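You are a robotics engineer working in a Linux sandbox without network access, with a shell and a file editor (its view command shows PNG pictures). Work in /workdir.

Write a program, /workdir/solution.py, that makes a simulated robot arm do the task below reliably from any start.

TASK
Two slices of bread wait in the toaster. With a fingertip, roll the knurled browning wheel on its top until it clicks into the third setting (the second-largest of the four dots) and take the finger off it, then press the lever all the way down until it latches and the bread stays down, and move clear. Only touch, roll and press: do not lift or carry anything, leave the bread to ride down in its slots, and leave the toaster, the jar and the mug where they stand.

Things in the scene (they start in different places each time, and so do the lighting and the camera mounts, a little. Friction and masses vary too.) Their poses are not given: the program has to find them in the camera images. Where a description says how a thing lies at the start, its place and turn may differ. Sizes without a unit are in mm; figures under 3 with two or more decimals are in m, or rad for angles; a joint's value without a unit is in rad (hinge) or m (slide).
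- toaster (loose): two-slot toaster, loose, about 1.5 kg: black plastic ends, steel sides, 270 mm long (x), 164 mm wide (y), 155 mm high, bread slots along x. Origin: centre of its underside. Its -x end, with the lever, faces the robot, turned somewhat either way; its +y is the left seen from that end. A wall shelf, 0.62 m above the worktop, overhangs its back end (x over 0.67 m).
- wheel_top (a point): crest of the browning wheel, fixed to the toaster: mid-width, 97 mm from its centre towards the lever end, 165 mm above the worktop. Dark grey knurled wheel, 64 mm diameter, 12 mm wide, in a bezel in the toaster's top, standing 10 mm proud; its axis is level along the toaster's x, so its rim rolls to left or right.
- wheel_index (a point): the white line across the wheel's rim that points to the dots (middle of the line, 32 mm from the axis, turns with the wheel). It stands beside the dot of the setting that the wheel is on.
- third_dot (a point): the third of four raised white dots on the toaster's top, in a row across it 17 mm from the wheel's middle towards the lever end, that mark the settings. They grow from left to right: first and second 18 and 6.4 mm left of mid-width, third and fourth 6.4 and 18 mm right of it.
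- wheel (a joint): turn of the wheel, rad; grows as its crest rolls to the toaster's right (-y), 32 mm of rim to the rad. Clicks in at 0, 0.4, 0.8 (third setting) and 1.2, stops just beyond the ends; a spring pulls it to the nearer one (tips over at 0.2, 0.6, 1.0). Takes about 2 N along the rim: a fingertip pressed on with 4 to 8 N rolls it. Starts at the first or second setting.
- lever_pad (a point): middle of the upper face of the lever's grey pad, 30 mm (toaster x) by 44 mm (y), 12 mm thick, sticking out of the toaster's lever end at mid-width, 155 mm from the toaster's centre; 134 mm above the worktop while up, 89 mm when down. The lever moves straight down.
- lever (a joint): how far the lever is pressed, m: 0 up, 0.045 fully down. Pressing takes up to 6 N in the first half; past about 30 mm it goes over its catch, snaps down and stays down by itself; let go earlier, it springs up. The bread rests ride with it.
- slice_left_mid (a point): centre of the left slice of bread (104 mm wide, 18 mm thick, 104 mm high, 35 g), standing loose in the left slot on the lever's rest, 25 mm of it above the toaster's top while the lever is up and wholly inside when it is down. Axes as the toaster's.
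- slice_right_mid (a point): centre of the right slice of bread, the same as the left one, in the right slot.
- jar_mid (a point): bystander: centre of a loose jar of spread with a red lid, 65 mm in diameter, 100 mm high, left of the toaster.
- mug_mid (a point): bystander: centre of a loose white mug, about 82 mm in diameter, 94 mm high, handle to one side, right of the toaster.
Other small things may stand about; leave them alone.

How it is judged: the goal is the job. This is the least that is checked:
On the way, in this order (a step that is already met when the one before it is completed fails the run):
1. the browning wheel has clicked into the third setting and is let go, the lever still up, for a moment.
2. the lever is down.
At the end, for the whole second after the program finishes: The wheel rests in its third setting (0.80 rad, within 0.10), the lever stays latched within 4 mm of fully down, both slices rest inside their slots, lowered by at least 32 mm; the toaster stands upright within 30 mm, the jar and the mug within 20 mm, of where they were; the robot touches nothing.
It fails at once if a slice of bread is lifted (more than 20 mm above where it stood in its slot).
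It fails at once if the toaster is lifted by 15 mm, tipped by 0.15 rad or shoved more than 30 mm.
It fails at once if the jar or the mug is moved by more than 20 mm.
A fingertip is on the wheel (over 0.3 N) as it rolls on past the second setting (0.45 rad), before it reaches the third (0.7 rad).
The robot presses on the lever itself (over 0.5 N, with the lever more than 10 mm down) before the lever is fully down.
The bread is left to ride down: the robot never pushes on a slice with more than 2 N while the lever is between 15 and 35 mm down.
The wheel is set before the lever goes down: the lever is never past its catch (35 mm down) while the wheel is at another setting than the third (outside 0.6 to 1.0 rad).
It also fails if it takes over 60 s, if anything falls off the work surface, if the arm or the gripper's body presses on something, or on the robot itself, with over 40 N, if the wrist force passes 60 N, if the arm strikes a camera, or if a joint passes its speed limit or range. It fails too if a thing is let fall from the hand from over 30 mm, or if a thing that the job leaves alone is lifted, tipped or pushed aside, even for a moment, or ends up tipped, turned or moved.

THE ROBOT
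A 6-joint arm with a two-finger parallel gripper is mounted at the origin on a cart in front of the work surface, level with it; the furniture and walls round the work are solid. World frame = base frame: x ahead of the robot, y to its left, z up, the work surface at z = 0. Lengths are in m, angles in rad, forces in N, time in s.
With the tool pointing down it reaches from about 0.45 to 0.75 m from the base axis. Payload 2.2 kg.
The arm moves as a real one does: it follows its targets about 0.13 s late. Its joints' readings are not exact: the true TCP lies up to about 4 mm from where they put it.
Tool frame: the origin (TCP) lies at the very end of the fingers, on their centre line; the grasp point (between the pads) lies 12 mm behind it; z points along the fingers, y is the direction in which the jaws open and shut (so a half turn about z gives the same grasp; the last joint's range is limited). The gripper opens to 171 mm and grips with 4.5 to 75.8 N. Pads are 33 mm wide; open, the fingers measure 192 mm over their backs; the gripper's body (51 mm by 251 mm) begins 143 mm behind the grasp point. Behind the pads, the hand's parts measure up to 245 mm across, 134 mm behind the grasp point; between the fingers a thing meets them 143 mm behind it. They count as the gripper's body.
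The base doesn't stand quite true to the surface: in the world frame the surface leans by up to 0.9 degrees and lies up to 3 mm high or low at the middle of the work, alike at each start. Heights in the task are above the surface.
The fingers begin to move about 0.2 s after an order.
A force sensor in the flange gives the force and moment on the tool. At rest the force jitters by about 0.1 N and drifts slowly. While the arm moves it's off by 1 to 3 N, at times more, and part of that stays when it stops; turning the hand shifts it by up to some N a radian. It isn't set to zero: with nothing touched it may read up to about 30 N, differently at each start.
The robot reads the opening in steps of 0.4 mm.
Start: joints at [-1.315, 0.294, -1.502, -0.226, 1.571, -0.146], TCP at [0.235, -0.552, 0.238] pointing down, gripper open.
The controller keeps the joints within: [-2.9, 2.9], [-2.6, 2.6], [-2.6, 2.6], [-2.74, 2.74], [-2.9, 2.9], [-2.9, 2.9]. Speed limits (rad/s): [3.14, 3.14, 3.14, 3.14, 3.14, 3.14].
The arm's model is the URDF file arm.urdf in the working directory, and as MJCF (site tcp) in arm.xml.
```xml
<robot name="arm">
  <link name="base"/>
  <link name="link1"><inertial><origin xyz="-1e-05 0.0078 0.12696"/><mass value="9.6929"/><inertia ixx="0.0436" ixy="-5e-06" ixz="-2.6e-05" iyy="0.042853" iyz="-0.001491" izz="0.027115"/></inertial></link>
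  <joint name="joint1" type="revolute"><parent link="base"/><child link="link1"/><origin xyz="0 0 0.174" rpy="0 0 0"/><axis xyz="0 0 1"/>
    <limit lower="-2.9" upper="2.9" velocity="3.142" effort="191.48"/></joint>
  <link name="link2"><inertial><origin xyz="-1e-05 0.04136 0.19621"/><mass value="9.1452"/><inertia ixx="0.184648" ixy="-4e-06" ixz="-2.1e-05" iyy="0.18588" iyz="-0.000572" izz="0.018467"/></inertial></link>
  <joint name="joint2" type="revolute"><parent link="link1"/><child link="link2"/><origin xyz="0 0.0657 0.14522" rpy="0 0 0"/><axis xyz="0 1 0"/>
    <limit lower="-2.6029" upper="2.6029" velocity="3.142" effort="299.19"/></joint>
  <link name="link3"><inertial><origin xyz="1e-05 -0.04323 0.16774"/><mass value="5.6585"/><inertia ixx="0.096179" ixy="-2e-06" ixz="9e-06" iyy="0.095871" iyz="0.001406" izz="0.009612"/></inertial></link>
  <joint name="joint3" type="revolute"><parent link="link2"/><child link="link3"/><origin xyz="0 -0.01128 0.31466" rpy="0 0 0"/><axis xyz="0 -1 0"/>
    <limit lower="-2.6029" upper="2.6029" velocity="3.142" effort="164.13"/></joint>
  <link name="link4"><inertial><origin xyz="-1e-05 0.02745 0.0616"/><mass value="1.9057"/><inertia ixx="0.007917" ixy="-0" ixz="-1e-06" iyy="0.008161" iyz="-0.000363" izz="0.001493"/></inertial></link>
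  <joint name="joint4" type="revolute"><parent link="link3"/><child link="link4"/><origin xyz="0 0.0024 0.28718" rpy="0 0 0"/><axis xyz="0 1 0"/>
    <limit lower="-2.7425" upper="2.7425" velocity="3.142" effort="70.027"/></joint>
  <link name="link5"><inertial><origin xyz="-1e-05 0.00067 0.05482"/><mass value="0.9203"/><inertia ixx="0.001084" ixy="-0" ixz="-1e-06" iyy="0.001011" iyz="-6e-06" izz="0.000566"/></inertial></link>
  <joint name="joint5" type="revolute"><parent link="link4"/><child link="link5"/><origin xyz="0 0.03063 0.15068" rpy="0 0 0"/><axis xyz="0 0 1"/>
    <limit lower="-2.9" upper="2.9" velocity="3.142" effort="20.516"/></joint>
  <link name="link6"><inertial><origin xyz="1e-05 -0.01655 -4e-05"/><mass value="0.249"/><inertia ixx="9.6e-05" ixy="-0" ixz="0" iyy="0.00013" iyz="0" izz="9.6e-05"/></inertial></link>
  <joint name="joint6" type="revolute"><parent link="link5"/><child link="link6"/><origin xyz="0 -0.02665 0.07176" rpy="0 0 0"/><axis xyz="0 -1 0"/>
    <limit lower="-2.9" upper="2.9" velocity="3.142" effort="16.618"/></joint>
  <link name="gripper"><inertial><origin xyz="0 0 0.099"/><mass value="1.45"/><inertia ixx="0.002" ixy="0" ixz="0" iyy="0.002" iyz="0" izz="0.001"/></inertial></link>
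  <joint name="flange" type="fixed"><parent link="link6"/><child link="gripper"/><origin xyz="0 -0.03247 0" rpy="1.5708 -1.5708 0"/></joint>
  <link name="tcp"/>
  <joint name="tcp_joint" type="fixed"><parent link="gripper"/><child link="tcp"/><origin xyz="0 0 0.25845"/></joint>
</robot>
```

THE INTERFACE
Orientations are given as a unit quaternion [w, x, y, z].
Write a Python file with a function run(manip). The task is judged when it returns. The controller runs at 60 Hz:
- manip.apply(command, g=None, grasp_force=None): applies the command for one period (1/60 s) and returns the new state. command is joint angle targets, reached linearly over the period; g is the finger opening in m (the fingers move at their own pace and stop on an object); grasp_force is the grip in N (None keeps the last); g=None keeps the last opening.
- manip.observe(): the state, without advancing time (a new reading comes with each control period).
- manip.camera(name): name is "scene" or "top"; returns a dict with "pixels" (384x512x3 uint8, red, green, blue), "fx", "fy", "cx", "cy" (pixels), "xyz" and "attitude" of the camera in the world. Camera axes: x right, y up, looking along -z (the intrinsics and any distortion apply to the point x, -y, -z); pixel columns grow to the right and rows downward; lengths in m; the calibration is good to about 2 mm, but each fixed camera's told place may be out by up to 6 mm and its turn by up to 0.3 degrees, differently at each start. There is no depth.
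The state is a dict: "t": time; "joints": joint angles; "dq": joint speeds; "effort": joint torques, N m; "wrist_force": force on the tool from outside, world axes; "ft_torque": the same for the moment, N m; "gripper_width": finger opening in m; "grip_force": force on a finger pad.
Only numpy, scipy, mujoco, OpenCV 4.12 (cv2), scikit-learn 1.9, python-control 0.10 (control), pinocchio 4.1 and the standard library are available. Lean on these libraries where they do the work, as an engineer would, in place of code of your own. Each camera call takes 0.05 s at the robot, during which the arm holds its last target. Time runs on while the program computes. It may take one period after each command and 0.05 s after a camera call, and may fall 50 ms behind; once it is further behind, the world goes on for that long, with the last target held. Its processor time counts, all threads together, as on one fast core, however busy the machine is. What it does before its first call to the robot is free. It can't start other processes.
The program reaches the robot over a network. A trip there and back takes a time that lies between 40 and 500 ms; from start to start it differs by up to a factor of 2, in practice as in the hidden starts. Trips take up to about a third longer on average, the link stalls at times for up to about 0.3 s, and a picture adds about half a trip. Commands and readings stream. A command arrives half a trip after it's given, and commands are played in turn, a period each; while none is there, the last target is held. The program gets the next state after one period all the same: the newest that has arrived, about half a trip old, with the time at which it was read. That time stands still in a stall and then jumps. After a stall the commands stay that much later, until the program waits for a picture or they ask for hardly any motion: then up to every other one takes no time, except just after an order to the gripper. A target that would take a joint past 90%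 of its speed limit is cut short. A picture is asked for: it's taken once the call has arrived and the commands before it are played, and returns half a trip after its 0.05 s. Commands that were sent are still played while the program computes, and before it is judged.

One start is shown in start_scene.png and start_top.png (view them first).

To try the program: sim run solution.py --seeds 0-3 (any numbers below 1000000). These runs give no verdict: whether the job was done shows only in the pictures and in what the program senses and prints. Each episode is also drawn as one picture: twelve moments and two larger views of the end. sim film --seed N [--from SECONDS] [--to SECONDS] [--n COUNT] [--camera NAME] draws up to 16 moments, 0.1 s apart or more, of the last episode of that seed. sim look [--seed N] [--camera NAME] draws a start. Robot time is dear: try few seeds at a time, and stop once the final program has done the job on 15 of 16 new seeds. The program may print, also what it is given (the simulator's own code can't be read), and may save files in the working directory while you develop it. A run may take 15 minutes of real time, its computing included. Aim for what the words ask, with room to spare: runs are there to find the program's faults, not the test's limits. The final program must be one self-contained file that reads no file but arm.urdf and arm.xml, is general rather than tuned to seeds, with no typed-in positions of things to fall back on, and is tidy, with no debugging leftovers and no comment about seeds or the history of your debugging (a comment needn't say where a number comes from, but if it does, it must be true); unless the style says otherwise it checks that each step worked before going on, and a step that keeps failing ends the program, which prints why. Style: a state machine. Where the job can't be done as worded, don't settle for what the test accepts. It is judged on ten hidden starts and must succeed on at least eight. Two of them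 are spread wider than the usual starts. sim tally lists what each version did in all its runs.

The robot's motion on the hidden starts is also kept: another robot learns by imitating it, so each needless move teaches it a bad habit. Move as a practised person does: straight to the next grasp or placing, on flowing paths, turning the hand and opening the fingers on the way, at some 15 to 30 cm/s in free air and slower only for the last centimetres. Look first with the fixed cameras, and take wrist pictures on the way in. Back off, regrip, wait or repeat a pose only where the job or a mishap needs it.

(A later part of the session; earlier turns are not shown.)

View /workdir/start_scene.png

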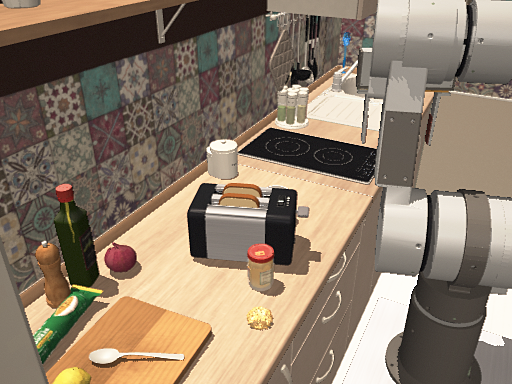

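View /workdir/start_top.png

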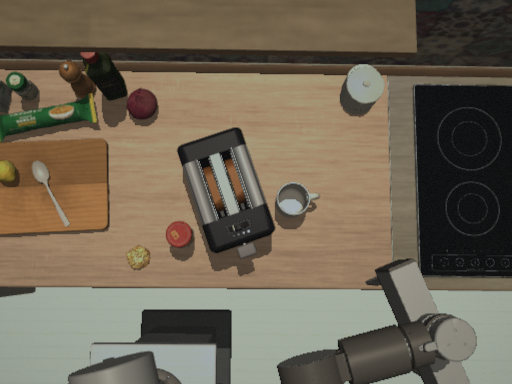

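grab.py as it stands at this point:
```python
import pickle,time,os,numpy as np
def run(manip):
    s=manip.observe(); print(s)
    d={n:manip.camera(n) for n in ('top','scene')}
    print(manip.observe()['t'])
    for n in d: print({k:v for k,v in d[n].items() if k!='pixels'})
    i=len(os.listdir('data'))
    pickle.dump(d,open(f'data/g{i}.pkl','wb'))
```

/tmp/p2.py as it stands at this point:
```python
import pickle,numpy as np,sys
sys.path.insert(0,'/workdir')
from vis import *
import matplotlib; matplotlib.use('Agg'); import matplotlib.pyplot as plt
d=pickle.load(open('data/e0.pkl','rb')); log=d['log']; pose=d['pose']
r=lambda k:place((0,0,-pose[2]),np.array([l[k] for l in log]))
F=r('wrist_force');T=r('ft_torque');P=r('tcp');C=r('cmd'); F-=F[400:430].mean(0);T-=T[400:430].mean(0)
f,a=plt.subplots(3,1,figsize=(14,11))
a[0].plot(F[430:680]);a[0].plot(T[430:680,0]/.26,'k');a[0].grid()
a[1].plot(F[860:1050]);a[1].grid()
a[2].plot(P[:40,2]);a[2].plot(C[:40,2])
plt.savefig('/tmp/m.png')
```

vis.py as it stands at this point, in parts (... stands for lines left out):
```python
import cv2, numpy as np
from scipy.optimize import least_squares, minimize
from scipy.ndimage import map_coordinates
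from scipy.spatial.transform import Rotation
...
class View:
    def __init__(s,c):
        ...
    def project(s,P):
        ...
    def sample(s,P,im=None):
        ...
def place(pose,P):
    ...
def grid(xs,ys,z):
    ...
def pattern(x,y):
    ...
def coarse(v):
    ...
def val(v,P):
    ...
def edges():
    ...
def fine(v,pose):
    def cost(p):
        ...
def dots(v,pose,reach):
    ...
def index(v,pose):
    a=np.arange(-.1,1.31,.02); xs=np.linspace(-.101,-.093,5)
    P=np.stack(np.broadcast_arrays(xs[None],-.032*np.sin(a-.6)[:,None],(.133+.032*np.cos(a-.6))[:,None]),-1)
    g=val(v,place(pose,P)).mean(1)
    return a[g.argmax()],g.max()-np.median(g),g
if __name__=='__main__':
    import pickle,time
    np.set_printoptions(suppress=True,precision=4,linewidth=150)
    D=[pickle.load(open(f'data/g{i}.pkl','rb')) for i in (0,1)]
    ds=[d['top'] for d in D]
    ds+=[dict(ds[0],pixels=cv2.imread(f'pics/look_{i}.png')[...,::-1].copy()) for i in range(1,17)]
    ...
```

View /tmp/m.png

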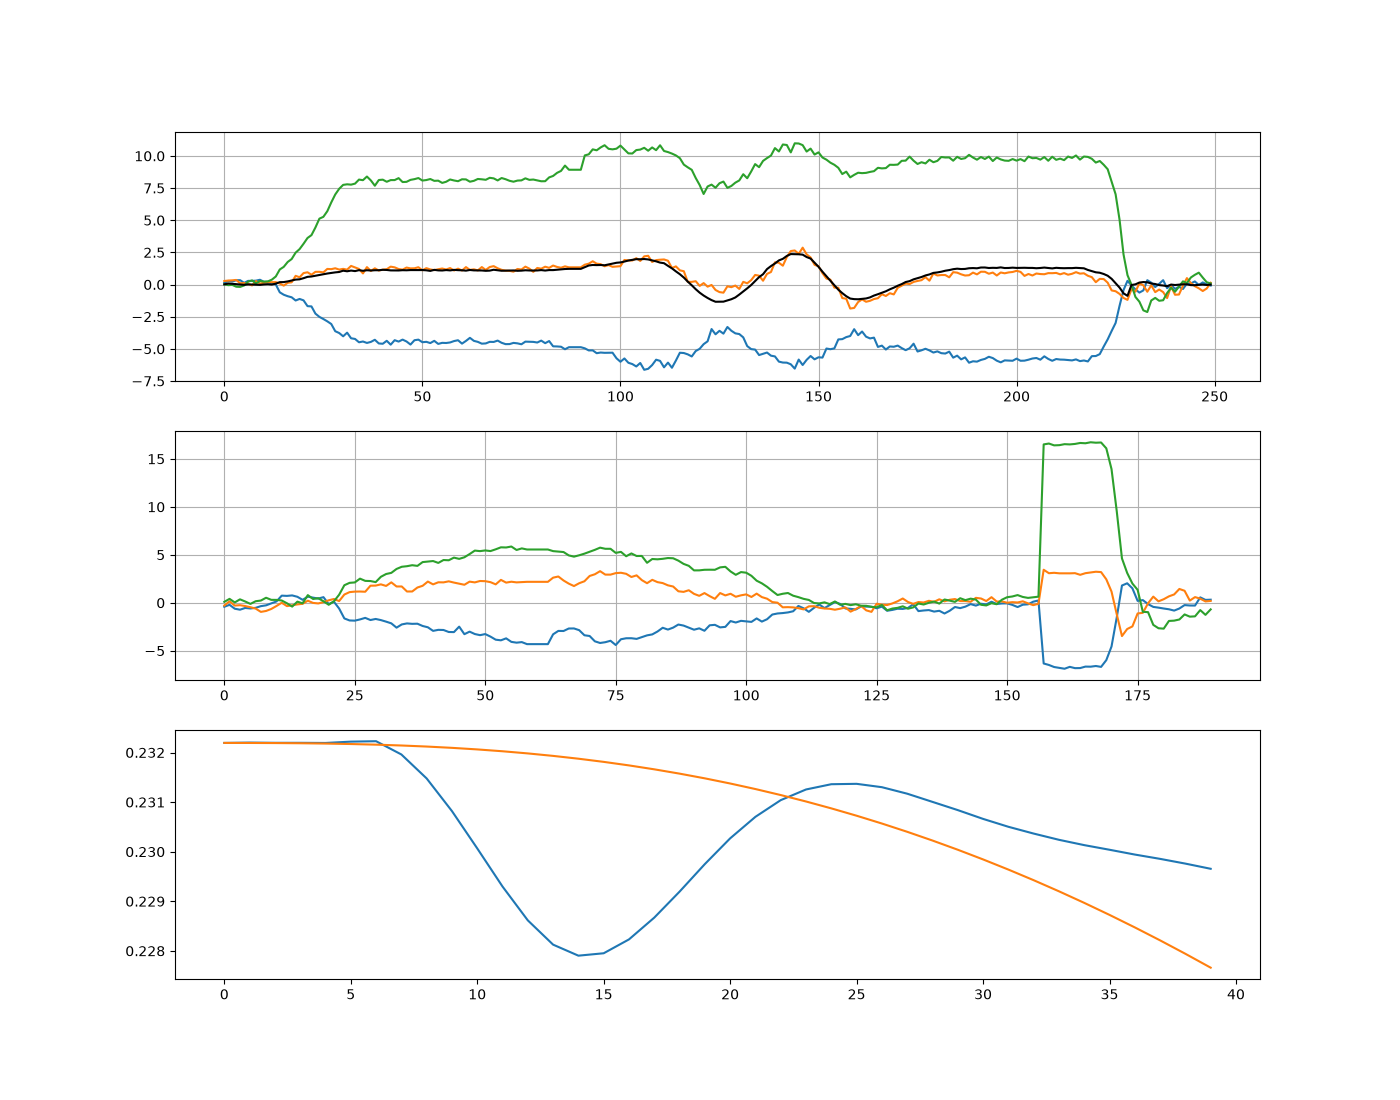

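```bash
cd /workdir; cat > solution.py <<'E'
"""Roll a toaster's browning wheel to the third setting, then press its lever down.

The two fixed cameras locate the toaster and read the wheel. The shut fingers,
pointing down with the pads' width along the rim, roll the wheel under force
control and count its clicks, then press the lever. Lengths are in m; "toaster
axes" have their origin at the centre of its underside and the lever at -x.
"""
from enum import Enum, auto

import cv2
import mujoco
import numpy as np
from scipy.ndimage import map_coordinates, median_filter, uniform_filter1d
from scipy.spatial.transform import Rotation

cv2.setNumThreads(1)

# The toaster, in its own axes.
TOP_Z = 0.155
STEEL_X, STEEL_HALF = 0.010, 0.075      # middle and half length of the steel part
WHEEL_X, CREST_Z, WHEEL_RADIUS = -0.097, 0.165, 0.032
DETENT = 0.4                            # rad between settings
GOAL_SETTING = 2                        # settings are counted from 0
DOTS = np.array([[-0.114, y, TOP_Z] for y in (0.018, 0.0064, -0.0064, -0.018)])
DOTS_MID = DOTS.mean(axis=0)
PAD_UP_Z, PAD_DOWN_Z = 0.134, 0.089
PRESS_X = -0.162                        # on the pad's outer part, clear of the end face
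SLICE_Y, SLICE_TOP_Z = 0.027, 0.180

# Motion.
DT = 1 / 60
FREE_SPEED, NEAR_SPEED, PRESS_SPEED = 0.28, 0.16, 0.05
ROLL_SPEED, TOUCH_SPEED = 0.022, 0.010
ACCELERATION = 0.7
HOVER = 0.006                           # height above the crest where feeling for it starts
CLEAR_SPOT = np.array([-0.200, -0.105, 0.205])   # toaster axes; hides nothing from the cameras
UP = np.array([0.0, 0.0, 1.0])

# Contact.
TOOL_LENGTH = 0.258                     # force sensor to fingertip
STIFFNESS = 5800.0                      # N/m, of the arm pressing down
TOUCH_LEAD = 0.0015                     # most that the target may lie below the fingertip
TOUCH_FORCE, ROLL_FORCE = 2.5, 6.0
FORCE_GAIN = 0.0004                     # m/s per N
CLICK_SWING = 1.5                       # N, least fall of the rim's drag at a click
DRAG_LIMIT, PRESS_LIMIT = 7.0, 14.0

# Each further try shifts the fingertip along the toaster's x by these amounts.
WHEEL_SHIFTS = (0.0, 0.0, 0.008, -0.008)
LEVER_SHIFTS = (0.0, 0.007, -0.007)
LOOK_TRIES = 3


class Failure(Exception):
    """A step cannot be completed."""


# ---------------------------------------------------------------- vision

def place(pose, points):
    """Points in toaster axes, taken to the world for the pose (x, y, yaw)."""
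    c, s = np.cos(pose[2]), np.sin(pose[2])
    return np.asarray(points) @ [[c, s, 0], [-s, c, 0], [0, 0, 1]] + [pose[0], pose[1], 0]


def pose_from_dots(dots_mid, yaw):
    """The pose that puts the middle of the row of dots at the given world point."""
    return np.append((dots_mid - place((0, 0, yaw), DOTS_MID))[:2], yaw)


def grid(xs, ys, z):
    x, y = np.meshgrid(xs, ys, indexing="ij")
    return np.stack([x, y, np.full_like(x, z)], axis=-1)


class View:
    """A picture with its calibration."""

    def __init__(self, shot):
        self.rgb = shot["pixels"].astype(np.float32)
        self.grey = cv2.cvtColor(self.rgb, cv2.COLOR_RGB2GRAY)
        self.focal = np.array([shot["fx"], -shot["fy"]])
        self.centre = np.array([shot["cx"], shot["cy"]])
        self.origin = np.asarray(shot["xyz"])
        self.axes = Rotation.from_quat(np.roll(shot["attitude"], -1)).as_matrix()

    def project(self, points):
        local = (points - self.origin) @ self.axes
        return self.centre + self.focal * local[..., :2] / -local[..., 2:]

    def sample(self, points, image=None):
        """The grey picture, or another image of its size, where the world points appear."""
        uv = self.project(points)
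        return map_coordinates(self.grey if image is None else image,
                               [uv[..., 1], uv[..., 0]], order=1, mode="nearest")


def top_pattern(points):
    """Zero-mean light and dark pattern of the toaster's top and the worktop round it."""
    x, y = np.abs(points[..., 0]), np.abs(points[..., 1])
    along = np.abs(points[..., 0] - STEEL_X)
    middle = along < STEEL_HALF
    ends = ~middle & (x < 0.130) & (y < 0.075)
    slot_ends = middle & (along > 0.055) & (y > 0.013) & (y < 0.040)
    steel = middle & ((y < 0.013) | ((y > 0.043) & (y < 0.075)))
    around = (x < 0.155) & (y < 0.100) & ((x > 0.140) | (~middle & (y > 0.087)))
    light, dark = steel | around, ends | slot_ends
    return (light / light.sum() - dark / dark.sum()).astype(np.float32)


def search_toaster(top):
    """Rough pose: the best match of the top's pattern over the arm's side of the worktop."""
    cell = 0.005
    plane = grid(np.arange(0.25, 0.95, cell), np.arange(-0.75, 0.45, cell), TOP_Z)
    image = np.log(np.clip(top.sample(plane, cv2.GaussianBlur(top.grey, (0, 0), 0.8)), 15, 110))
    span = np.arange(-37, 38) * cell
    window = grid(span, span, 0.0)
    best, pose = -np.inf, None
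    for yaw in np.radians(np.arange(-68, 69, 4)):
        score = cv2.filter2D(image, -1, top_pattern(place((0, 0, -yaw), window)))
        at = np.unravel_index(score.argmax(), score.shape)
        if score[at] > best:
            best, pose = score[at], np.append(plane[at][:2], yaw)
    return pose


def match_dots(view, pose, reach):
    """World point of the middle of the dots, sought within reach of the pose's, and its score."""
    cell = 0.0005
    margin = round(reach / cell)
    plane = place(pose, DOTS_MID + grid(np.arange(-12 - margin, 13 + margin) * cell,
                                        np.arange(-54 - margin, 55 + margin) * cell, 0.0))
    pixels = view.project(plane[margin:-margin, margin:-margin])
    blobs = zip(view.project(place(pose, DOTS)), (0.4, 0.65, 0.9, 1.0), (0.6, 0.7, 0.85, 1.0))
    template = sum(height * np.exp(-((pixels - at) ** 2).sum(axis=-1) / (2 * width ** 2))
                   for at, height, width in blobs)
    score = cv2.matchTemplate(view.sample(plane), template.astype(np.float32),
                              cv2.TM_CCOEFF_NORMED)
    i, j = np.unravel_index(score.argmax(), score.shape)
    return plane[i + 12, j + 54], score[i, j]


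def fit_yaw(top, dots_mid, rough_yaw):
    """The yaw that best lines up the two seams between steel and black plastic."""
    sides = np.linspace(0.046, 0.064, 10)
    ys = np.concatenate([-sides, np.linspace(-0.009, 0.009, 10), sides])
    slides = np.linspace(-0.003, 0.003, 13)[:, None, None, None] * [1, 0, 0]
    steel, plastic = (grid(STEEL_X + np.array([-half, half]), ys, TOP_Z) + slides
                      for half in (STEEL_HALF - 0.0015, STEEL_HALF + 0.0015))

    def contrast(yaw):
        pose = pose_from_dots(dots_mid, yaw)
        step = top.sample(place(pose, steel)) - top.sample(place(pose, plastic))
        return step.mean(axis=(1, 2)).max()

    return max(rough_yaw + np.linspace(-0.09, 0.09, 37), key=contrast)


def read_setting(top, pose):
    """The setting at which the white line stands, or None if no line shows at one."""
    turns = np.arange(-0.1, 1.31, 0.02)
    lean = turns - 1.5 * DETENT
    rim = grid(WHEEL_X + np.linspace(-0.004, 0.004, 5), -WHEEL_RADIUS * np.sin(lean), CREST_Z)
    rim[..., 2] -= WHEEL_RADIUS * (1 - np.cos(lean))
    light = top.sample(place(pose, rim)).mean(axis=0)
    turn = turns[light.argmax()]
    setting = round(turn / DETENT)
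    if light.max() - np.median(light) < 15 or abs(turn - setting * DETENT) > 0.13:
        return None
    return setting


def nearest_to_sights(sights):
    """The point at the height of the toaster's top nearest to the (eye, point) lines of sight."""
    rows, targets = [], []
    for eye, point in sights:
        ray = (point - eye) / np.linalg.norm(point - eye)
        across = (np.eye(3) - np.outer(ray, ray))[:, :2]
        rows.append(across)
        targets.append(across @ point[:2])
    return np.append(np.linalg.lstsq(np.vstack(rows), np.hstack(targets), rcond=None)[0], TOP_Z)


class Sighting:
    """The toaster's pose and its wheel's setting, from one picture of each camera."""

    def __init__(self, top, scene):
        rough = search_toaster(top)
        dots, _ = match_dots(top, rough, 0.014)
        yaw = fit_yaw(top, dots, rough[2])
        dots, score = match_dots(top, pose_from_dots(dots, yaw), 0.003)
        if score < 0.7:
            raise Failure("the top camera shows no toaster with a row of dots")
        top_pose = pose_from_dots(dots, yaw)
        self.setting = read_setting(top, top_pose)
        if self.setting is None:
            raise Failure("the wheel's white line cannot be read")

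        # The cameras are out of true independently, so their lines of sight are averaged.
        sights = [(top.origin, dots)]
        scene_dots, score = match_dots(scene, top_pose, 0.030)
        if score > 0.65:
            sights.append((scene.origin, scene_dots))
        self.pose = pose_from_dots(nearest_to_sights(sights), yaw)
        self.scene_pose = pose_from_dots(sights[-1][1], yaw)

    def crust_showing(self, scene):
        """For each slice, the share of its raised top edge that looks like crust."""
        red, green = scene.rgb[..., 0], scene.rgb[..., 1]
        crust = (red > 1.45 * green + 5).astype(np.float32)
        edges = grid(STEEL_X + np.linspace(-0.025, 0.025, 11), [SLICE_Y, -SLICE_Y], SLICE_TOP_Z)
        near = cv2.dilate(crust, np.ones((3, 3), np.uint8))
        return scene.sample(place(self.scene_pose, edges), near).mean(axis=0)


# ---------------------------------------------------------------- motion

def bezier(*controls, count=120):
    """Points along the cubic Bezier curve with these four control points."""
    u = np.linspace(0, 1, count)[:, None]
    weights = np.hstack([(1 - u) ** 3, 3 * u * (1 - u) ** 2, 3 * u ** 2 * (1 - u), u ** 3])
    return weights @ np.array(controls)


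def timed(path, speed):
    """One point a period along the path, from rest to rest, and the share of it done at each."""
    steps = np.linalg.norm(np.diff(path, axis=0), axis=1)
    along = np.append(0, np.cumsum(steps))
    bend = np.linalg.norm(np.gradient(np.gradient(path, along, axis=0), along, axis=0), axis=1)
    square = np.minimum(np.square(speed), ACCELERATION / np.maximum(bend, 1e-6))
    square[[0, -1]] = 0
    gain = 2 * ACCELERATION * along
    square = np.minimum(np.minimum.accumulate(square - gain) + gain,
                        np.minimum.accumulate((square + gain)[::-1])[::-1] - gain)
    pace = np.sqrt(np.maximum(square, 0))
    times = np.append(0, np.cumsum(2 * steps / (pace[:-1] + pace[1:])))
    done = uniform_filter1d(np.interp(np.arange(-4, times[-1] / DT + 6) * DT, times, along),
                            9, mode="nearest")[1:]
    return np.column_stack([np.interp(done, along, axis) for axis in path.T]), done / along[-1]


def count_clicks(drag):
    """How often the rim's drag built up and then fell away."""
    clicks, rising, extreme = 0, True, -np.inf
    for value in median_filter(drag, 3, mode="nearest"):
        extreme = max(extreme, value) if rising else min(extreme, value)
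        if abs(value - extreme) > CLICK_SWING:
            clicks += rising
            rising, extreme = not rising, value
    return clicks


class Arm:
    """Moves the shut fingers, pointing down, and keeps the readings."""

    def __init__(self, manip, model):
        self.manip, self.model, self.data = manip, model, mujoco.MjData(model)
        self.readings = [manip.observe()]
        self.joints = np.array(self.readings[0]["joints"])
        self.target, axes = self.forward(self.joints)
        self.heading = np.arctan2(axes[1, 1], axes[0, 1])    # of the jaws' line

    def forward(self, joints):
        self.data.qpos[:] = joints
        mujoco.mj_kinematics(self.model, self.data)
        tcp = self.data.site("tcp")
        return tcp.xpos.copy(), tcp.xmat.reshape(3, 3).copy()

    def tip(self):
        return self.forward(self.readings[-1]["joints"])[0]

    def sensed(self, key, periods=3):
        """Median of the latest readings."""
        return np.median([reading[key] for reading in self.readings[-periods:]], axis=0)

    def step(self, target, lean=np.zeros(3)):
        """Command the fingertip to the target for one period; lean is a rotation vector."""
        jaws = np.array([np.cos(self.heading), np.sin(self.heading), 0])
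        wanted = Rotation.from_rotvec(lean).as_matrix() @ np.column_stack(
            [np.cross(UP, jaws), jaws, -UP])
        jacobian = np.zeros((6, 6))
        joints = self.joints.copy()
        for _ in range(2):
            at, axes = self.forward(joints)
            mujoco.mj_comPos(self.model, self.data)
            mujoco.mj_jacSite(self.model, self.data, jacobian[:3], jacobian[3:],
                              self.model.site("tcp").id)
            error = np.append(target - at, Rotation.from_matrix(wanted @ axes.T).as_rotvec())
            joints += np.linalg.solve(jacobian, error)
        if (np.abs(joints - self.joints).max() > 2.5 * DT
                or np.any(np.abs(joints) > self.model.jnt_range[:, 1] - 0.03)):
            raise Failure("the path leaves the arm's reach")
        self.joints, self.target = joints, np.array(target)
        self.readings.append(self.manip.apply(joints, g=0.0, grasp_force=20.0))

    def follow(self, path, speed, jaw_line=None, stop=lambda: False):
        """Go along the path, turning the jaws to lie along jaw_line. False if stopped early."""
        start = self.heading
        turn = 0 if jaw_line is None else (jaw_line - start + np.pi / 2) % np.pi - np.pi / 2
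        askew = Rotation.from_matrix(self.forward(self.joints)[1]).apply(UP)
        lean = np.cross(-UP, askew)
        for point, share in zip(*timed(path, speed)):
            self.heading = start + turn * share
            self.step(point, lean * (1 - share))
            if stop():
                return False
        return True

    def wait_until(self, done, seconds):
        """Hold the target until done() is true. False if it never was."""
        for _ in range(round(seconds / DT)):
            if done():
                return True
            self.step(self.target)
        return False

    def arrived(self, within):
        return np.linalg.norm(self.tip() - self.target) < within


# ---------------------------------------------------------------- the job

class State(Enum):
    LOOK = auto()
    REACH_WHEEL = auto()
    TOUCH_WHEEL = auto()
    ROLL_WHEEL = auto()
    STAND_ASIDE = auto()
    PRESS_LEVER = auto()
    MOVE_CLEAR = auto()
    CONFIRM = auto()
    DONE = auto()


class Job:
    """The state machine: each state is a method that returns the next state."""

    def __init__(self, manip, model):
        self.manip = manip
        self.arm = Arm(manip, model)
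        self.seen = None
        self.wheel_shifts, self.lever_shifts = list(WHEEL_SHIFTS), list(LEVER_SHIFTS)
        self.trouble = ""
        self.crest_z = CREST_Z          # in the arm's own measure, once it has been touched
        self.free_force = self.free_moment = np.zeros(3)

    def run(self):
        state = State.LOOK
        try:
            while state is not State.DONE:
                state = getattr(self, state.name.lower())()
        except Failure as why:
            print(f"Stopped in {state.name}: {why}.")

    def report(self, trouble):
        self.trouble = trouble
        print(f"Trouble: {trouble}.")

    def next_shift(self, shifts):
        if not shifts:
            raise Failure(f"out of tries; in the last, {self.trouble}")
        return shifts.pop(0)

    def at(self, x, y, z):
        return place(self.seen.pose, [x, y, z])

    def force(self):
        return self.arm.sensed("wrist_force") - self.free_force

    def rim_to_go(self):
        """Length of rim that has to pass to the right; negative for the left."""
        return (GOAL_SETTING - self.seen.setting) * DETENT * WHEEL_RADIUS

    def sight(self):
        """Find the toaster and read the wheel; returns the scene camera's view."""
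        for tries_left in reversed(range(LOOK_TRIES)):
            top, scene = View(self.manip.camera("top")), View(self.manip.camera("scene"))
            try:
                self.seen = Sighting(top, scene)
                return scene
            except Failure:
                if not tries_left:
                    raise

    def withdraw(self):
        """Up off the toaster and out to where both cameras see all of it."""
        start, end = self.arm.target, self.at(*CLEAR_SPOT)
        above = np.append(start[:2], max(start[2] + 0.03, end[2] - 0.01))
        self.arm.follow(bezier(start, above, (above + end) / 2, end), FREE_SPEED)

    def look(self):
        self.sight()
        x, y, yaw = self.seen.pose
        print(f"Toaster at ({x:.3f}, {y:.3f}), turned {yaw:.2f} rad; "
              f"wheel at setting {self.seen.setting + 1}.")
        return State.PRESS_LEVER if self.seen.setting == GOAL_SETTING else State.REACH_WHEEL

    def reach_wheel(self):
        """Curve down over the crest, offset so that the roll is centred on it."""
        shift = self.next_shift(self.wheel_shifts)
        start = self.arm.target
        end = self.at(WHEEL_X + shift, self.rim_to_go() / 2, CREST_Z + HOVER)
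        above = end + 0.055 * UP
        path = bezier(start, (start + above) / 2 + 0.01 * UP, above, end)
        speed = np.interp(np.linalg.norm(path - end, axis=1), [0.003, 0.06], [0.025, FREE_SPEED])
        self.arm.follow(path, speed, jaw_line=self.seen.pose[2])
        if not self.arm.wait_until(lambda: self.arm.readings[-1]["gripper_width"] < 0.004, 2.0):
            raise Failure("the fingers do not shut")
        return State.TOUCH_WHEEL

    def touch_wheel(self):
        """Creep down to the crest. The target's short lead bounds the force at any link delay."""
        arm = self.arm
        self.free_force = arm.sensed("wrist_force", 12)
        self.free_moment = arm.sensed("ft_torque", 3)
        for _ in range(round(4.0 / DT)):
            z = arm.tip()[2]
            if z < CREST_Z - 0.007:
                break
            if self.force()[2] > TOUCH_FORCE and z < arm.target[2] + 2 * TOUCH_LEAD:
                self.crest_z = z
                return State.ROLL_WHEEL
            sink = np.clip(arm.target[2] - (z - TOUCH_LEAD), 0, TOUCH_SPEED * DT)
            arm.step(arm.target - sink * UP)
        self.report("the fingertip did not meet the wheel")
        return State.STAND_ASIDE

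    def roll_wheel(self):
        """Draw the fingertip across the crest at a steady pressure, feeling for the clicks."""
        arm = self.arm
        rim = self.rim_to_go()
        way = np.sign(rim) * (self.at(0, -1, 0) - self.at(0, 0, 0))
        stroke, _ = timed(np.linspace(arm.target, arm.target + abs(rim) * way, 40), ROLL_SPEED)
        z = self.crest_z - ROLL_FORCE / STIFFNESS
        drag = []
        for period in range(len(stroke) + round(0.6 / DT)):
            point = stroke[min(period, len(stroke) - 1)]
            z += FORCE_GAIN * DT * np.clip(self.force()[2] - ROLL_FORCE, -6, 6)
            arm.step(np.append(point[:2], z))
            # The moment gives the sideways force with less noise than the force reading.
            moment = arm.readings[-1]["ft_torque"] - self.free_moment
            drag.append(np.cross(moment, UP) @ way / TOOL_LENGTH)
            if abs(drag[-1]) > DRAG_LIMIT:
                self.report("the fingertip caught on something while rolling")
                return State.STAND_ASIDE
            if period >= len(stroke) and (point - arm.tip()) @ way < 0.0015:
                break
        clicks, wanted = count_clicks(drag), abs(GOAL_SETTING - self.seen.setting)
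        if clicks != wanted:
            self.report(f"the wheel gave {clicks} of {wanted} clicks")
            return State.STAND_ASIDE
        print(f"Felt {clicks} of {wanted} clicks.")
        return State.PRESS_LEVER

    def stand_aside(self):
        self.withdraw()
        return State.LOOK

    def press_lever(self):
        """Lift off, arc over the toaster's edge and press the pad to the end of its travel."""
        arm = self.arm
        x = PRESS_X + self.next_shift(self.lever_shifts)
        rise = self.crest_z - CREST_Z
        start = arm.target
        pad, bottom = self.at(x, 0, PAD_UP_Z + rise + 0.005), self.at(x, 0, PAD_DOWN_Z + rise)
        arc = bezier(start, np.append(start[:2], max(start[2] + 0.005, 0.200)),
                     self.at(x - 0.003, 0, 0.205), pad)
        path = np.vstack([arc, np.linspace(pad, bottom, 50)[1:]])
        speed = np.interp(path[:, 2], [bottom[2], bottom[2] + 0.01, pad[2], CREST_Z],
                          [0.02, PRESS_SPEED, PRESS_SPEED, NEAR_SPEED])

        def blocked():
            return arm.target[2] < TOP_Z and np.linalg.norm(self.force()) > PRESS_LIMIT

        if arm.follow(path, speed, jaw_line=self.seen.pose[2], stop=blocked):
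            arm.wait_until(lambda: arm.arrived(0.002) or blocked(), 0.6)
        else:
            self.report("the fingertip met something hard on the way down")
        return State.MOVE_CLEAR

    def move_clear(self):
        self.withdraw()
        return State.CONFIRM

    def confirm(self):
        """With the hand off the lever, the bread stays down only if the lever has latched."""
        scene = self.sight()
        if self.seen.setting != GOAL_SETTING:
            raise Failure(f"the wheel stands at setting {self.seen.setting + 1}")
        if self.seen.crust_showing(scene).max() > 0.5:
            self.report("the bread did not stay down")
            return State.PRESS_LEVER
        print("Done: the wheel is at setting 3 and the bread stays down.")
        return State.DONE


def run(manip):
    Job(manip, mujoco.MjModel.from_xml_path("arm.xml")).run()
E
cat > mkdev.sh <<'E'
(cat solution.py; cat <<'P'

_run=run
def run(manip):
    import pickle,os
    log=[];pics=[]
    class W:
        def observe(s): return manip.observe()
        def apply(s,q,**k):
            r=manip.apply(q,**k); log.append(dict(r,q=np.array(q),tag=s.tag())); return r
        def camera(s,n):
            c=manip.camera(n); pics.append((n,c,manip.observe())); return c
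        def tag(s):
            import sys
            f=sys._getframe()
            while f:
                if f.f_code.co_name=='run' and 'state' in f.f_locals: return f.f_locals['state'].name
                f=f.f_back
    _run(W())
    n=len([f for f in os.listdir('data') if f[0]=='r'])
    pickle.dump(dict(log=log,pics=pics),open(f'data/r{n}.pkl','wb')); print('saved',n)
P
) > dev.py
E
sh mkdev.sh; cat > /tmp/t.py <<'E'
import sys,pickle,time; sys.path.insert(0,'/workdir')
from solution import *
np.set_printoptions(suppress=True,precision=4,linewidth=150)
D=[pickle.load(open(f'data/g{i}.pkl','rb')) for i in (0,1)]; e=pickle.load(open('data/e0.pkl','rb'))
for d in D+[e['pics'][-1]]:
    t=time.time(); sc=View(d['scene']); s=Sighting(View(d['top']),sc); print(s.pose,s.scene_pose,s.setting,s.crust_showing(sc),time.time()-t)
for i in range(1,17):
    top=View(dict(D[0]['top'],pixels=cv2.imread(f'pics/look_{i}.png')[...,::-1].copy()))
    r=search_toaster(top); d,s0=match_dots(top,r,.014); y=fit_yaw(top,d,r[2]); d,s1=match_dots(top,pose_from_dots(d,y),.003)
    print(r,pose_from_dots(d,y),s0,s1,read_setting(top,pose_from_dots(d,y)))
# dry run against an ideal arm
m=mujoco.MjModel.from_xml_path('arm.xml')
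class Fake:
    def __init__(s): s.q=np.array([-1.315,.294,-1.512,-.22,1.571,-.146]); s.n=0; s.Q=[]; s.d=mujoco.MjData(m)
    def observe(s):
        s.d.qpos[:]=s.q; mujoco.mj_kinematics(m,s.d); z=s.d.site_xpos[0][2]
        return dict(joints=s.q,wrist_force=np.array([0,0,np.clip((.164-z)*5800,0,6)]),ft_torque=np.zeros(3),gripper_width=0)
    def apply(s,q,**k): s.q=q; s.Q.append(q); return s.observe()
    def camera(s,n): return D[1][n]
f=Fake(); j=Job(f,m)
for n in 'look reach_wheel touch_wheel roll_wheel press_lever move_clear'.split(): 
    t=time.time(); print(n,getattr(j,n)(),len(f.Q)/60,time.time()-t)
Q=np.array(f.Q); print(Q.min(0),Q.max(0),abs(np.diff(Q,axis=0)).max(0)*60)
E
python /tmp/t.py
```

```text
[ 0.6386 -0.2683  0.0798] [ 0.6299 -0.2622  0.0798] 0 [1. 1.] 0.08536219596862793
[ 0.5449 -0.1911  0.4937] [ 0.546  -0.1872  0.4937] 1 [1. 1.] 0.0758202075958252
[ 0.6401 -0.2678  0.0948] [ 0.6311 -0.2611  0.0948] 2 [0. 0.] 0.07434582710266113
[ 0.615  -0.195   0.1396] [ 0.6219 -0.1945  0.1096] 0.96136564 0.9654996 0
[ 0.575  -0.335   0.0698] [ 0.582  -0.3355  0.0348] 0.9596006 0.9664876 0
[ 0.615  -0.175  -0.2094] [ 0.6213 -0.1741 -0.2294] 0.9701238 0.9673582 1
[ 0.615  -0.2    -0.3491] [ 0.622  -0.2027 -0.3591] 0.95664054 0.95875984 1
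[ 0.65   -0.255  -0.2094] [ 0.6567 -0.2548 -0.2044] 0.9691025 0.97187686 1
[ 0.64   -0.16   -0.6283] [ 0.6444 -0.1582 -0.6283] 0.9499944 0.95009196 0
[ 0.575  -0.065   0.2094] [ 0.5804 -0.064   0.1994] 0.95895976 0.958231 1
[ 0.655 -0.145  0.   ] [ 0.6645 -0.1422 -0.015 ] 0.9640256 0.9715542 0
[ 0.65   -0.26   -0.4189] [ 0.655  -0.261  -0.4089] 0.97351044 0.97390354 0
[ 0.55   -0.17   -0.4887] [ 0.5523 -0.17   -0.4837] 0.9647215 0.9645017 1
[ 0.63   -0.125  -0.3491] [ 0.6373 -0.1238 -0.3741] 0.9448478 0.9623316 1
[ 0.67   -0.12   -0.4189] [ 0.671  -0.1189 -0.4589] 0.970248 0.978041 0
[ 0.535  -0.135   0.4189] [ 0.5355 -0.1327  0.4489] 0.9647675 0.9678153 0
[ 0.65   -0.19   -0.1396] [ 0.6554 -0.1902 -0.0996] 0.9411715 0.95570093 0
[ 0.54 -0.23  0.  ] [ 0.5465 -0.2312  0.025 ] 0.9616716 0.9732081 1
[ 0.58   -0.28    0.1396] [ 0.579  -0.2801  0.1446] 0.9732755 0.97304463 0
Toaster at (0.545, -0.191), turned 0.49 rad; wheel at setting 2.
look State.REACH_WHEEL 0.0 0.07914066314697266
reach_wheel State.TOUCH_WHEEL 2.3333333333333335 0.021363258361816406
touch_wheel State.ROLL_WHEEL 3.1 0.008491754531860352
Trouble: the wheel gave 0 of 1 clicks.
roll_wheel State.STAND_ASIDE 3.8833333333333333 0.009974002838134766
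press_lever State.MOVE_CLEAR 6.183333333333334 0.023178815841674805
move_clear State.CONFIRM 7.466666666666667 0.011501312255859375
[-1.3149  0.0206 -2.2267 -0.8791  1.5708 -0.1459] [-0.6411  0.2939 -1.5122 -0.22    1.5733  0.4363] [0.5431 0.4927 0.7819 1.0284 0.0043 0.4797]
```

```bash
cd /workdir; sim run dev.py --seeds 1,7,8 || sim run dev.py --seeds 1-3; cat > /tmp/pl.py <<'E'
import pickle,numpy as np,sys
sys.path.insert(0,'/workdir')
from solution import *
import matplotlib; matplotlib.use('Agg'); import matplotlib.pyplot as plt
m=mujoco.MjModel.from_xml_path('arm.xml'); dd=mujoco.MjData(m)
def fk(q): dd.qpos[:]=q; mujoco.mj_kinematics(m,dd); return dd.site_xpos[0].copy()
ids=sys.argv[1:]
f,a=plt.subplots(len(ids),3,figsize=(20,3.6*len(ids)),squeeze=False)
for k,i in enumerate(ids):
    d=pickle.load(open(f'data/r{i}.pkl','rb')); log=d['log']; s=Sighting(View(d['pics'][0][1]),View(d['pics'][1][1])); pose=s.pose
    rot=lambda A:place((0,0,-pose[2]),np.array(A))
    t=np.array([l['t'] for l in log]); tag=np.array([l['tag'] for l in log])
    P=rot([fk(l['joints'])-[*pose[:2],0] for l in log])*1e3; C=rot([fk(l['q'])-[*pose[:2],0] for l in log])*1e3
    i0=np.argmax(tag=='TOUCH_WHEEL'); F=rot([l['wrist_force'] for l in log]); F-=np.median(F[i0-12:i0],0); T=rot([l['ft_torque'] for l in log]); T-=T[i0]
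    n=np.arange(len(t))/60; sl=slice(i0-30,None)
    a[k,0].plot(n[sl],F[sl]); a[k,0].plot(n[sl],T[sl,0]/.258,'k'); a[k,0].grid()
    for j in np.flatnonzero(tag[1:]!=tag[:-1]): a[k,0].axvline(n[j],c='grey')
    a[k,1].plot(P[sl,0],P[sl,2]); a[k,1].plot(C[sl,0],C[sl,2]); a[k,1].plot([-60,-135,-135],[155,155,60],'k'); a[k,1].plot([-140,-170],[134,134],'k');a[k,1].axis('equal')
    a[k,2].plot(n[1:],np.linalg.norm(np.diff(C,axis=0),axis=1)*60);a[k,2].plot(n[1:],np.linalg.norm(np.diff(P,axis=0),axis=1)*60); a[k,2].set_ylim(0,400)
    r=tag=='ROLL_WHEEL'
    print(i,'crest %.1f'%P[r][0,2],'roll y',P[r][[0,-1],1].round(1),'zmin %.1f'%P[:,2].min(),'scene-fused',(rot(np.append(s.scene_pose[:2]-pose[:2],0))*1e3).round(1)[:2],'Fz roll',F[r,2].min().round(1),F[r,2].max().round(1))
plt.tight_layout(); plt.savefig('/tmp/m.png',dpi=90)
E
python /tmp/pl.py 0 1 2
```

View /tmp/m.png

```text
seed 1: ran (10.42 s, 0.16 s of it while the program computed)
  peaks (forces smoothed over 0.04 s; joint_speed as a share of its limit): {'wrist_N': 8.54, 'joint_speed': 0.3}
  printed:
    Toaster at (0.545, -0.191), turned 0.49 rad; wheel at setting 2.
    Felt 1 of 1 clicks.
    Done: the wheel is at setting 3 and the bread stays down.
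    saved 0
seed 7: ran (11.23 s, 0.16 s of it while the program computed)
  peaks (forces smoothed over 0.04 s; joint_speed as a share of its limit): {'wrist_N': 12.32, 'joint_speed': 0.35}
  printed:
    Toaster at (0.619, -0.195), turned -0.65 rad; wheel at setting 1.
    Felt 2 of 2 clicks.
    Done: the wheel is at setting 3 and the bread stays down.
    saved 2
seed 8: ran (10.58 s, 0.16 s of it while the program computed)
  peaks (forces smoothed over 0.04 s; joint_speed as a share of its limit): {'wrist_N': 11.57, 'joint_speed': 0.34}
  printed:
    Toaster at (0.579, -0.086), turned 0.17 rad; wheel at setting 2.
    Felt 1 of 1 clicks.
    Done: the wheel is at setting 3 and the bread stays down.
    saved 1
seed 1 drawn, picture: /workdir/pics/film_6_1.png
seed 7 drawn, picture: /workdir/pics/film_6_7.png
seed 8 drawn, picture: /workdir/pics/film_6_8.png
3 run
0 crest 164.3 roll y [ 5.6 -5. ] zmin 88.7 scene-fused [2.9 2.9] Fz roll 4.2 8.2
1 crest 164.4 roll y [ 5.9 -5.5] zmin 88.7 scene-fused [ 3.3 -2.3] Fz roll 4.3 10.5
2 crest 164.1 roll y [ 13.  -11.5] zmin 88.4 scene-fused [-10.    1.6] Fz roll 4.1 11.3
```

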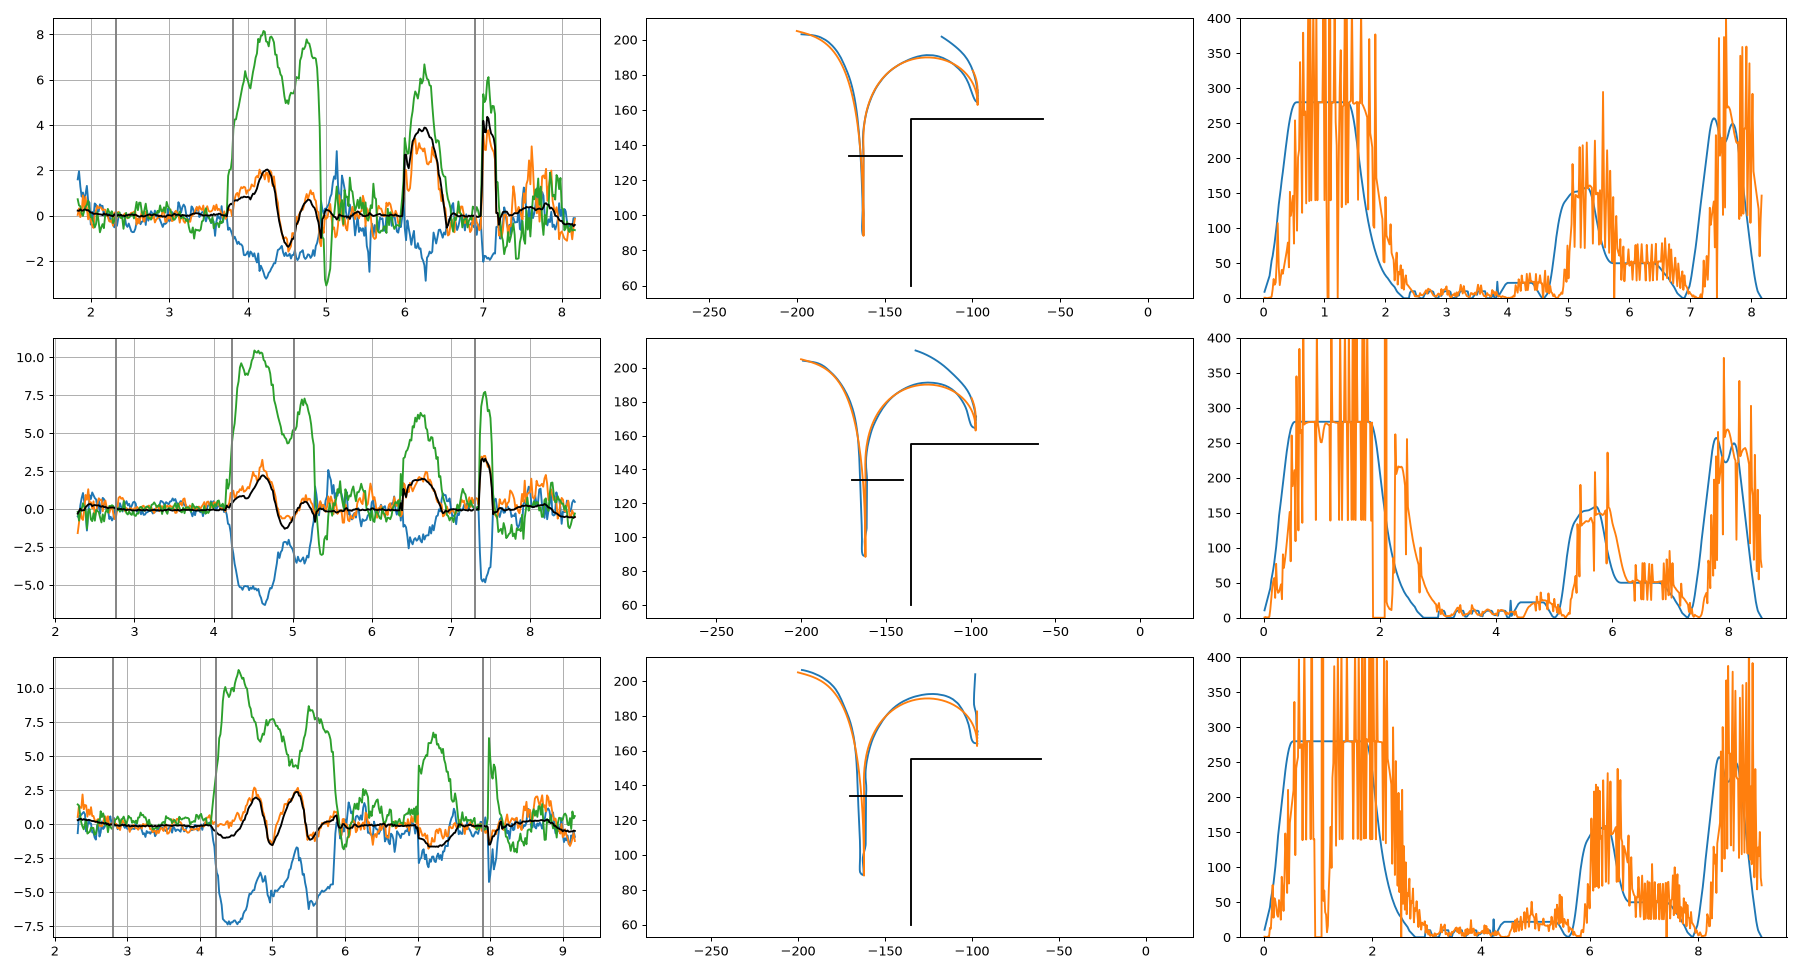

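```bash
cd /workdir; cat > /tmp/ov.py <<'E'
import pickle,numpy as np,sys
sys.path.insert(0,'/workdir')
from solution import *
m=mujoco.MjModel.from_xml_path('arm.xml'); dd=mujoco.MjData(m)
def fk(q): dd.qpos[:]=q; mujoco.mj_kinematics(m,dd); return dd.site_xpos[0].copy(),dd.site_xmat[0].reshape(3,3).copy()
out=[]
for i in sys.argv[1:]:
    d=pickle.load(open(f'data/r{i}.pkl','rb')); col=[]
    for n,c,s in d['pics'][-2:]:
        v=View(c); p,R=fk(s['joints']); K=8
        if n=='top':
            a=np.linspace(0,6.3,24); pts=[p+[0,0,.37]+.038*np.c_[np.cos(a),np.sin(a),0*a]]; ctr=p+[0,0,.37]
            pts.append(p+np.array([[sx*.0255,y,-.245] for sx in(-1,1) for y in np.linspace(-.125,.125,11)])@R.T)
        else:
            pts=[p+np.array([[sx*.0165,0,-z] for sx in (-1,1) for z in np.linspace(0,.08,5)]+[[sx*.0165,sy*.0105,0] for sx in(-1,1) for sy in (-1,1)])@R.T]; ctr=p+[0,0,.04]
        u=v.project(ctr).astype(int)-30
        im=cv2.resize(c['pixels'][u[1]:u[1]+60,u[0]:u[0]+60,::-1],None,fx=K,fy=K,interpolation=cv2.INTER_CUBIC)
        for q in (v.project(np.vstack(pts))-u+.5)*K: cv2.circle(im,tuple(int(x) for x in q),2,(0,255,0),-1)
        col.append(im)
    out.append(np.vstack(col))
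cv2.imwrite('/tmp/m.png',np.hstack(out))
E
python /tmp/ov.py 0 1 2
```

View /tmp/m.png

View /workdir/pics/film_6_7.png

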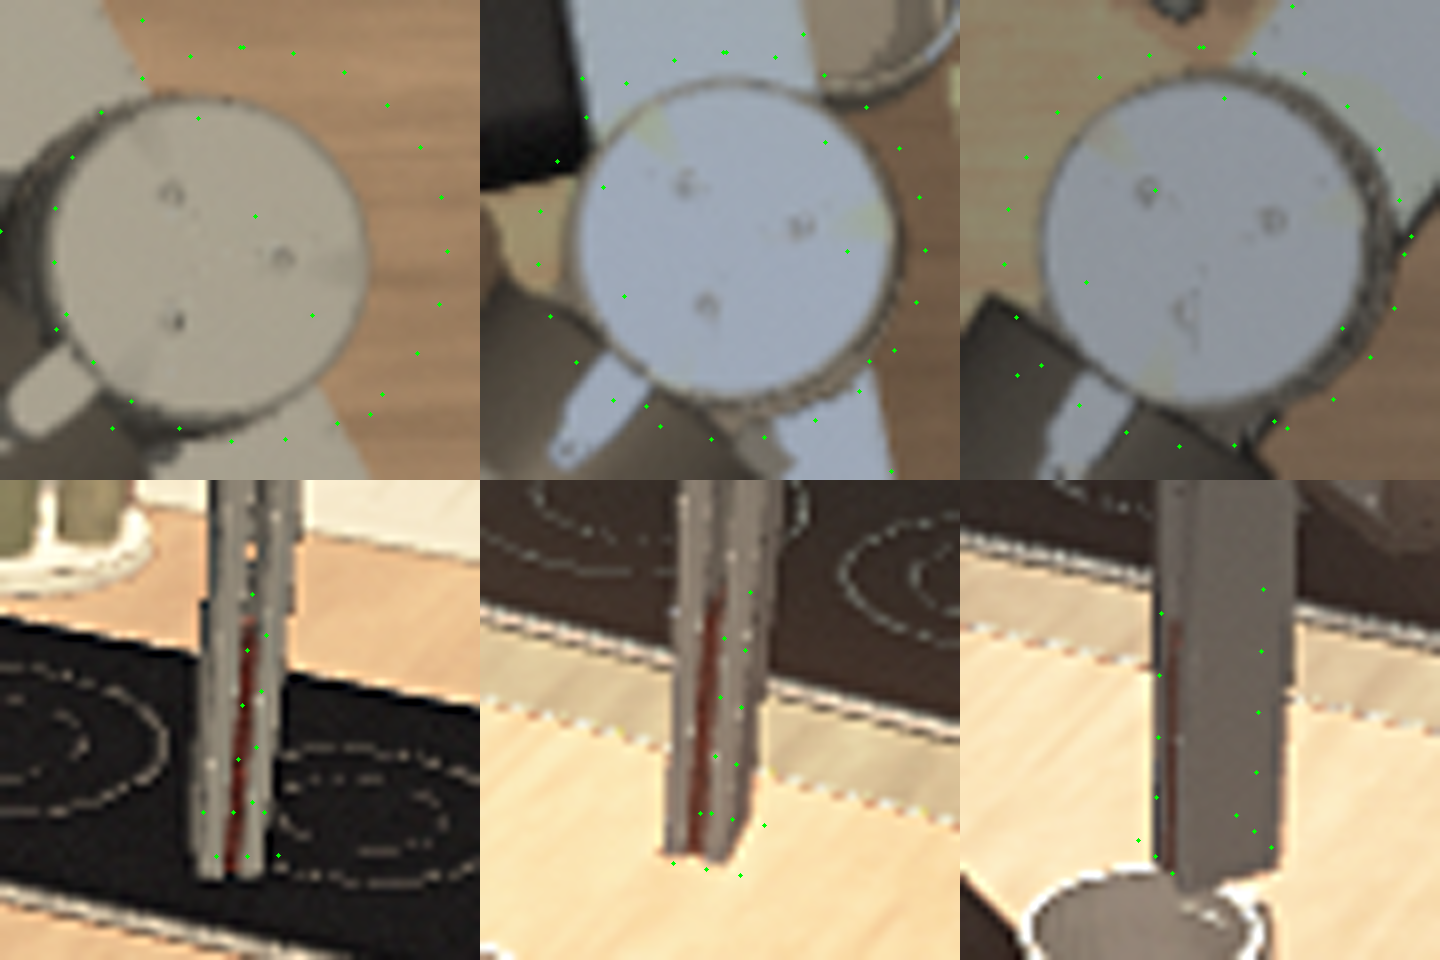

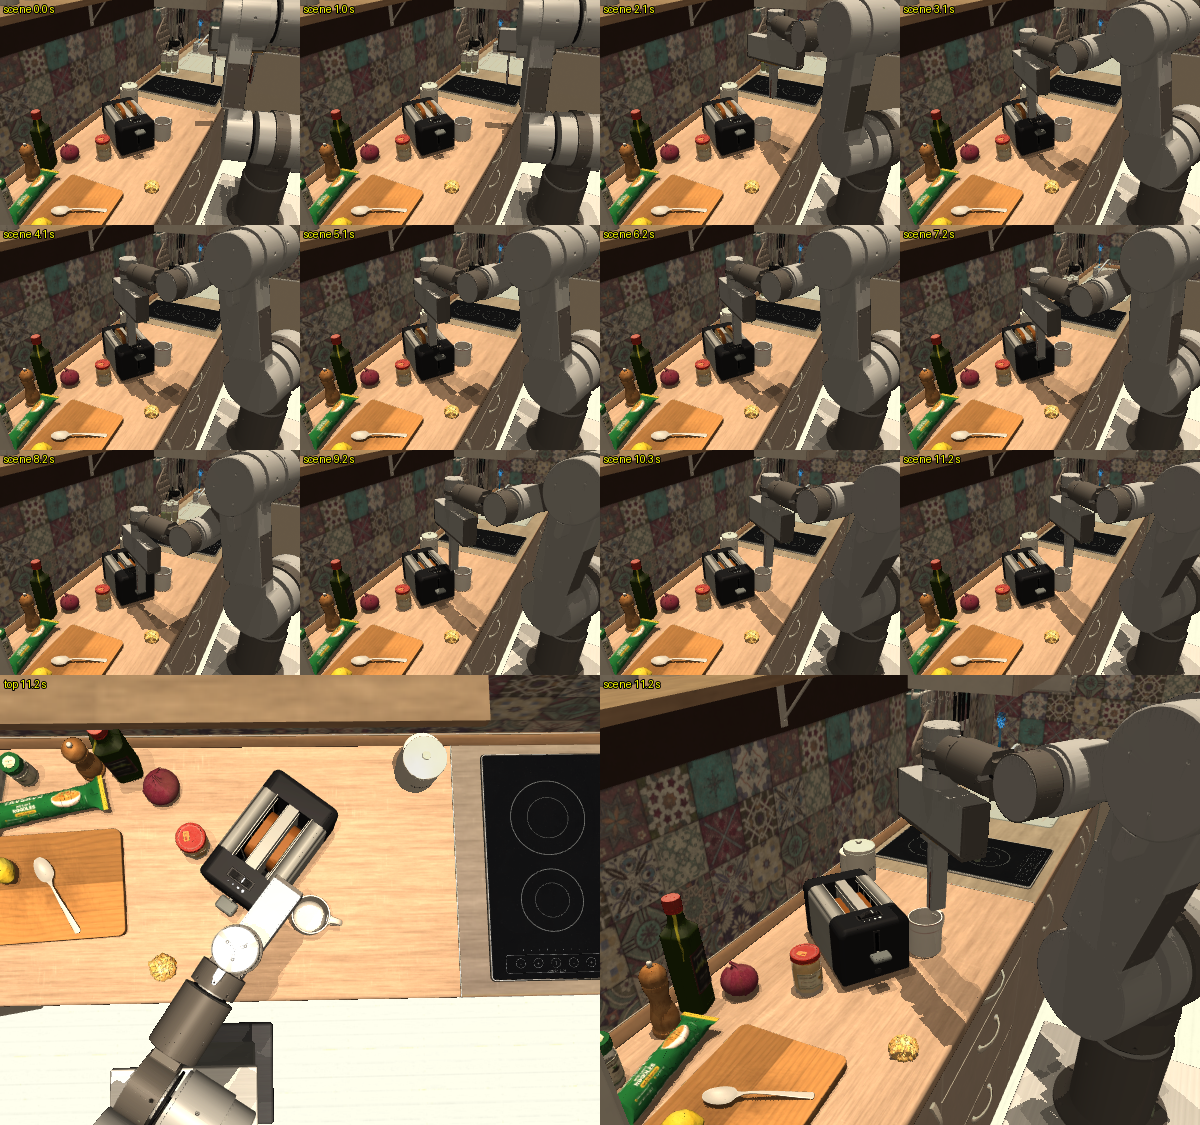

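```bash
cd /workdir; cat > /tmp/ik.py <<'E'
import sys; sys.path.insert(0,'/workdir')
from solution import *
m=mujoco.MjModel.from_xml_path('arm.xml')
class Fake:
    q=np.array([-1.315,.294,-1.512,-.22,1.571,-.146])
    def observe(s): return dict(joints=s.q)
    def apply(s,q,**k): s.q=q; return s.observe()
for z in (.089,.165,.205):
    a=Arm(Fake(),m); a.follow(np.linspace(a.target,[.6*np.cos(-.5),.6*np.sin(-.5),z],30),.2); o=[]
    for r in np.arange(.5,.25,-.02):
        try: a.follow(np.linspace(a.target,[r*np.cos(-.5),r*np.sin(-.5),z],30),.1); o.append('%.2f:%.2f/%.2f'%(r,a.joints[1],a.joints[2]))
        except Failure: break
    print(z,*o)
E
python /tmp/ik.py
```

```text
0.089 0.50:0.26/-2.16 0.48:0.21/-2.24 0.46:0.16/-2.31 0.44:0.10/-2.38 0.42:0.04/-2.44 0.40:-0.02/-2.51 0.38:-0.10/-2.57
0.165 0.50:0.08/-2.04 0.48:0.02/-2.11 0.46:-0.05/-2.17 0.44:-0.12/-2.23 0.42:-0.19/-2.29 0.40:-0.27/-2.35 0.38:-0.35/-2.40 0.36:-0.44/-2.45 0.34:-0.53/-2.49 0.32:-0.64/-2.53 0.30:-0.75/-2.56
0.205 0.50:0.02/-1.95 0.48:-0.05/-2.02 0.46:-0.12/-2.08 0.44:-0.19/-2.13 0.42:-0.26/-2.19 0.40:-0.34/-2.24 0.38:-0.42/-2.29 0.36:-0.50/-2.33 0.34:-0.59/-2.36 0.32:-0.68/-2.40 0.30:-0.78/-2.42 0.28:-0.89/-2.44 0.26:-0.99/-2.45
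```

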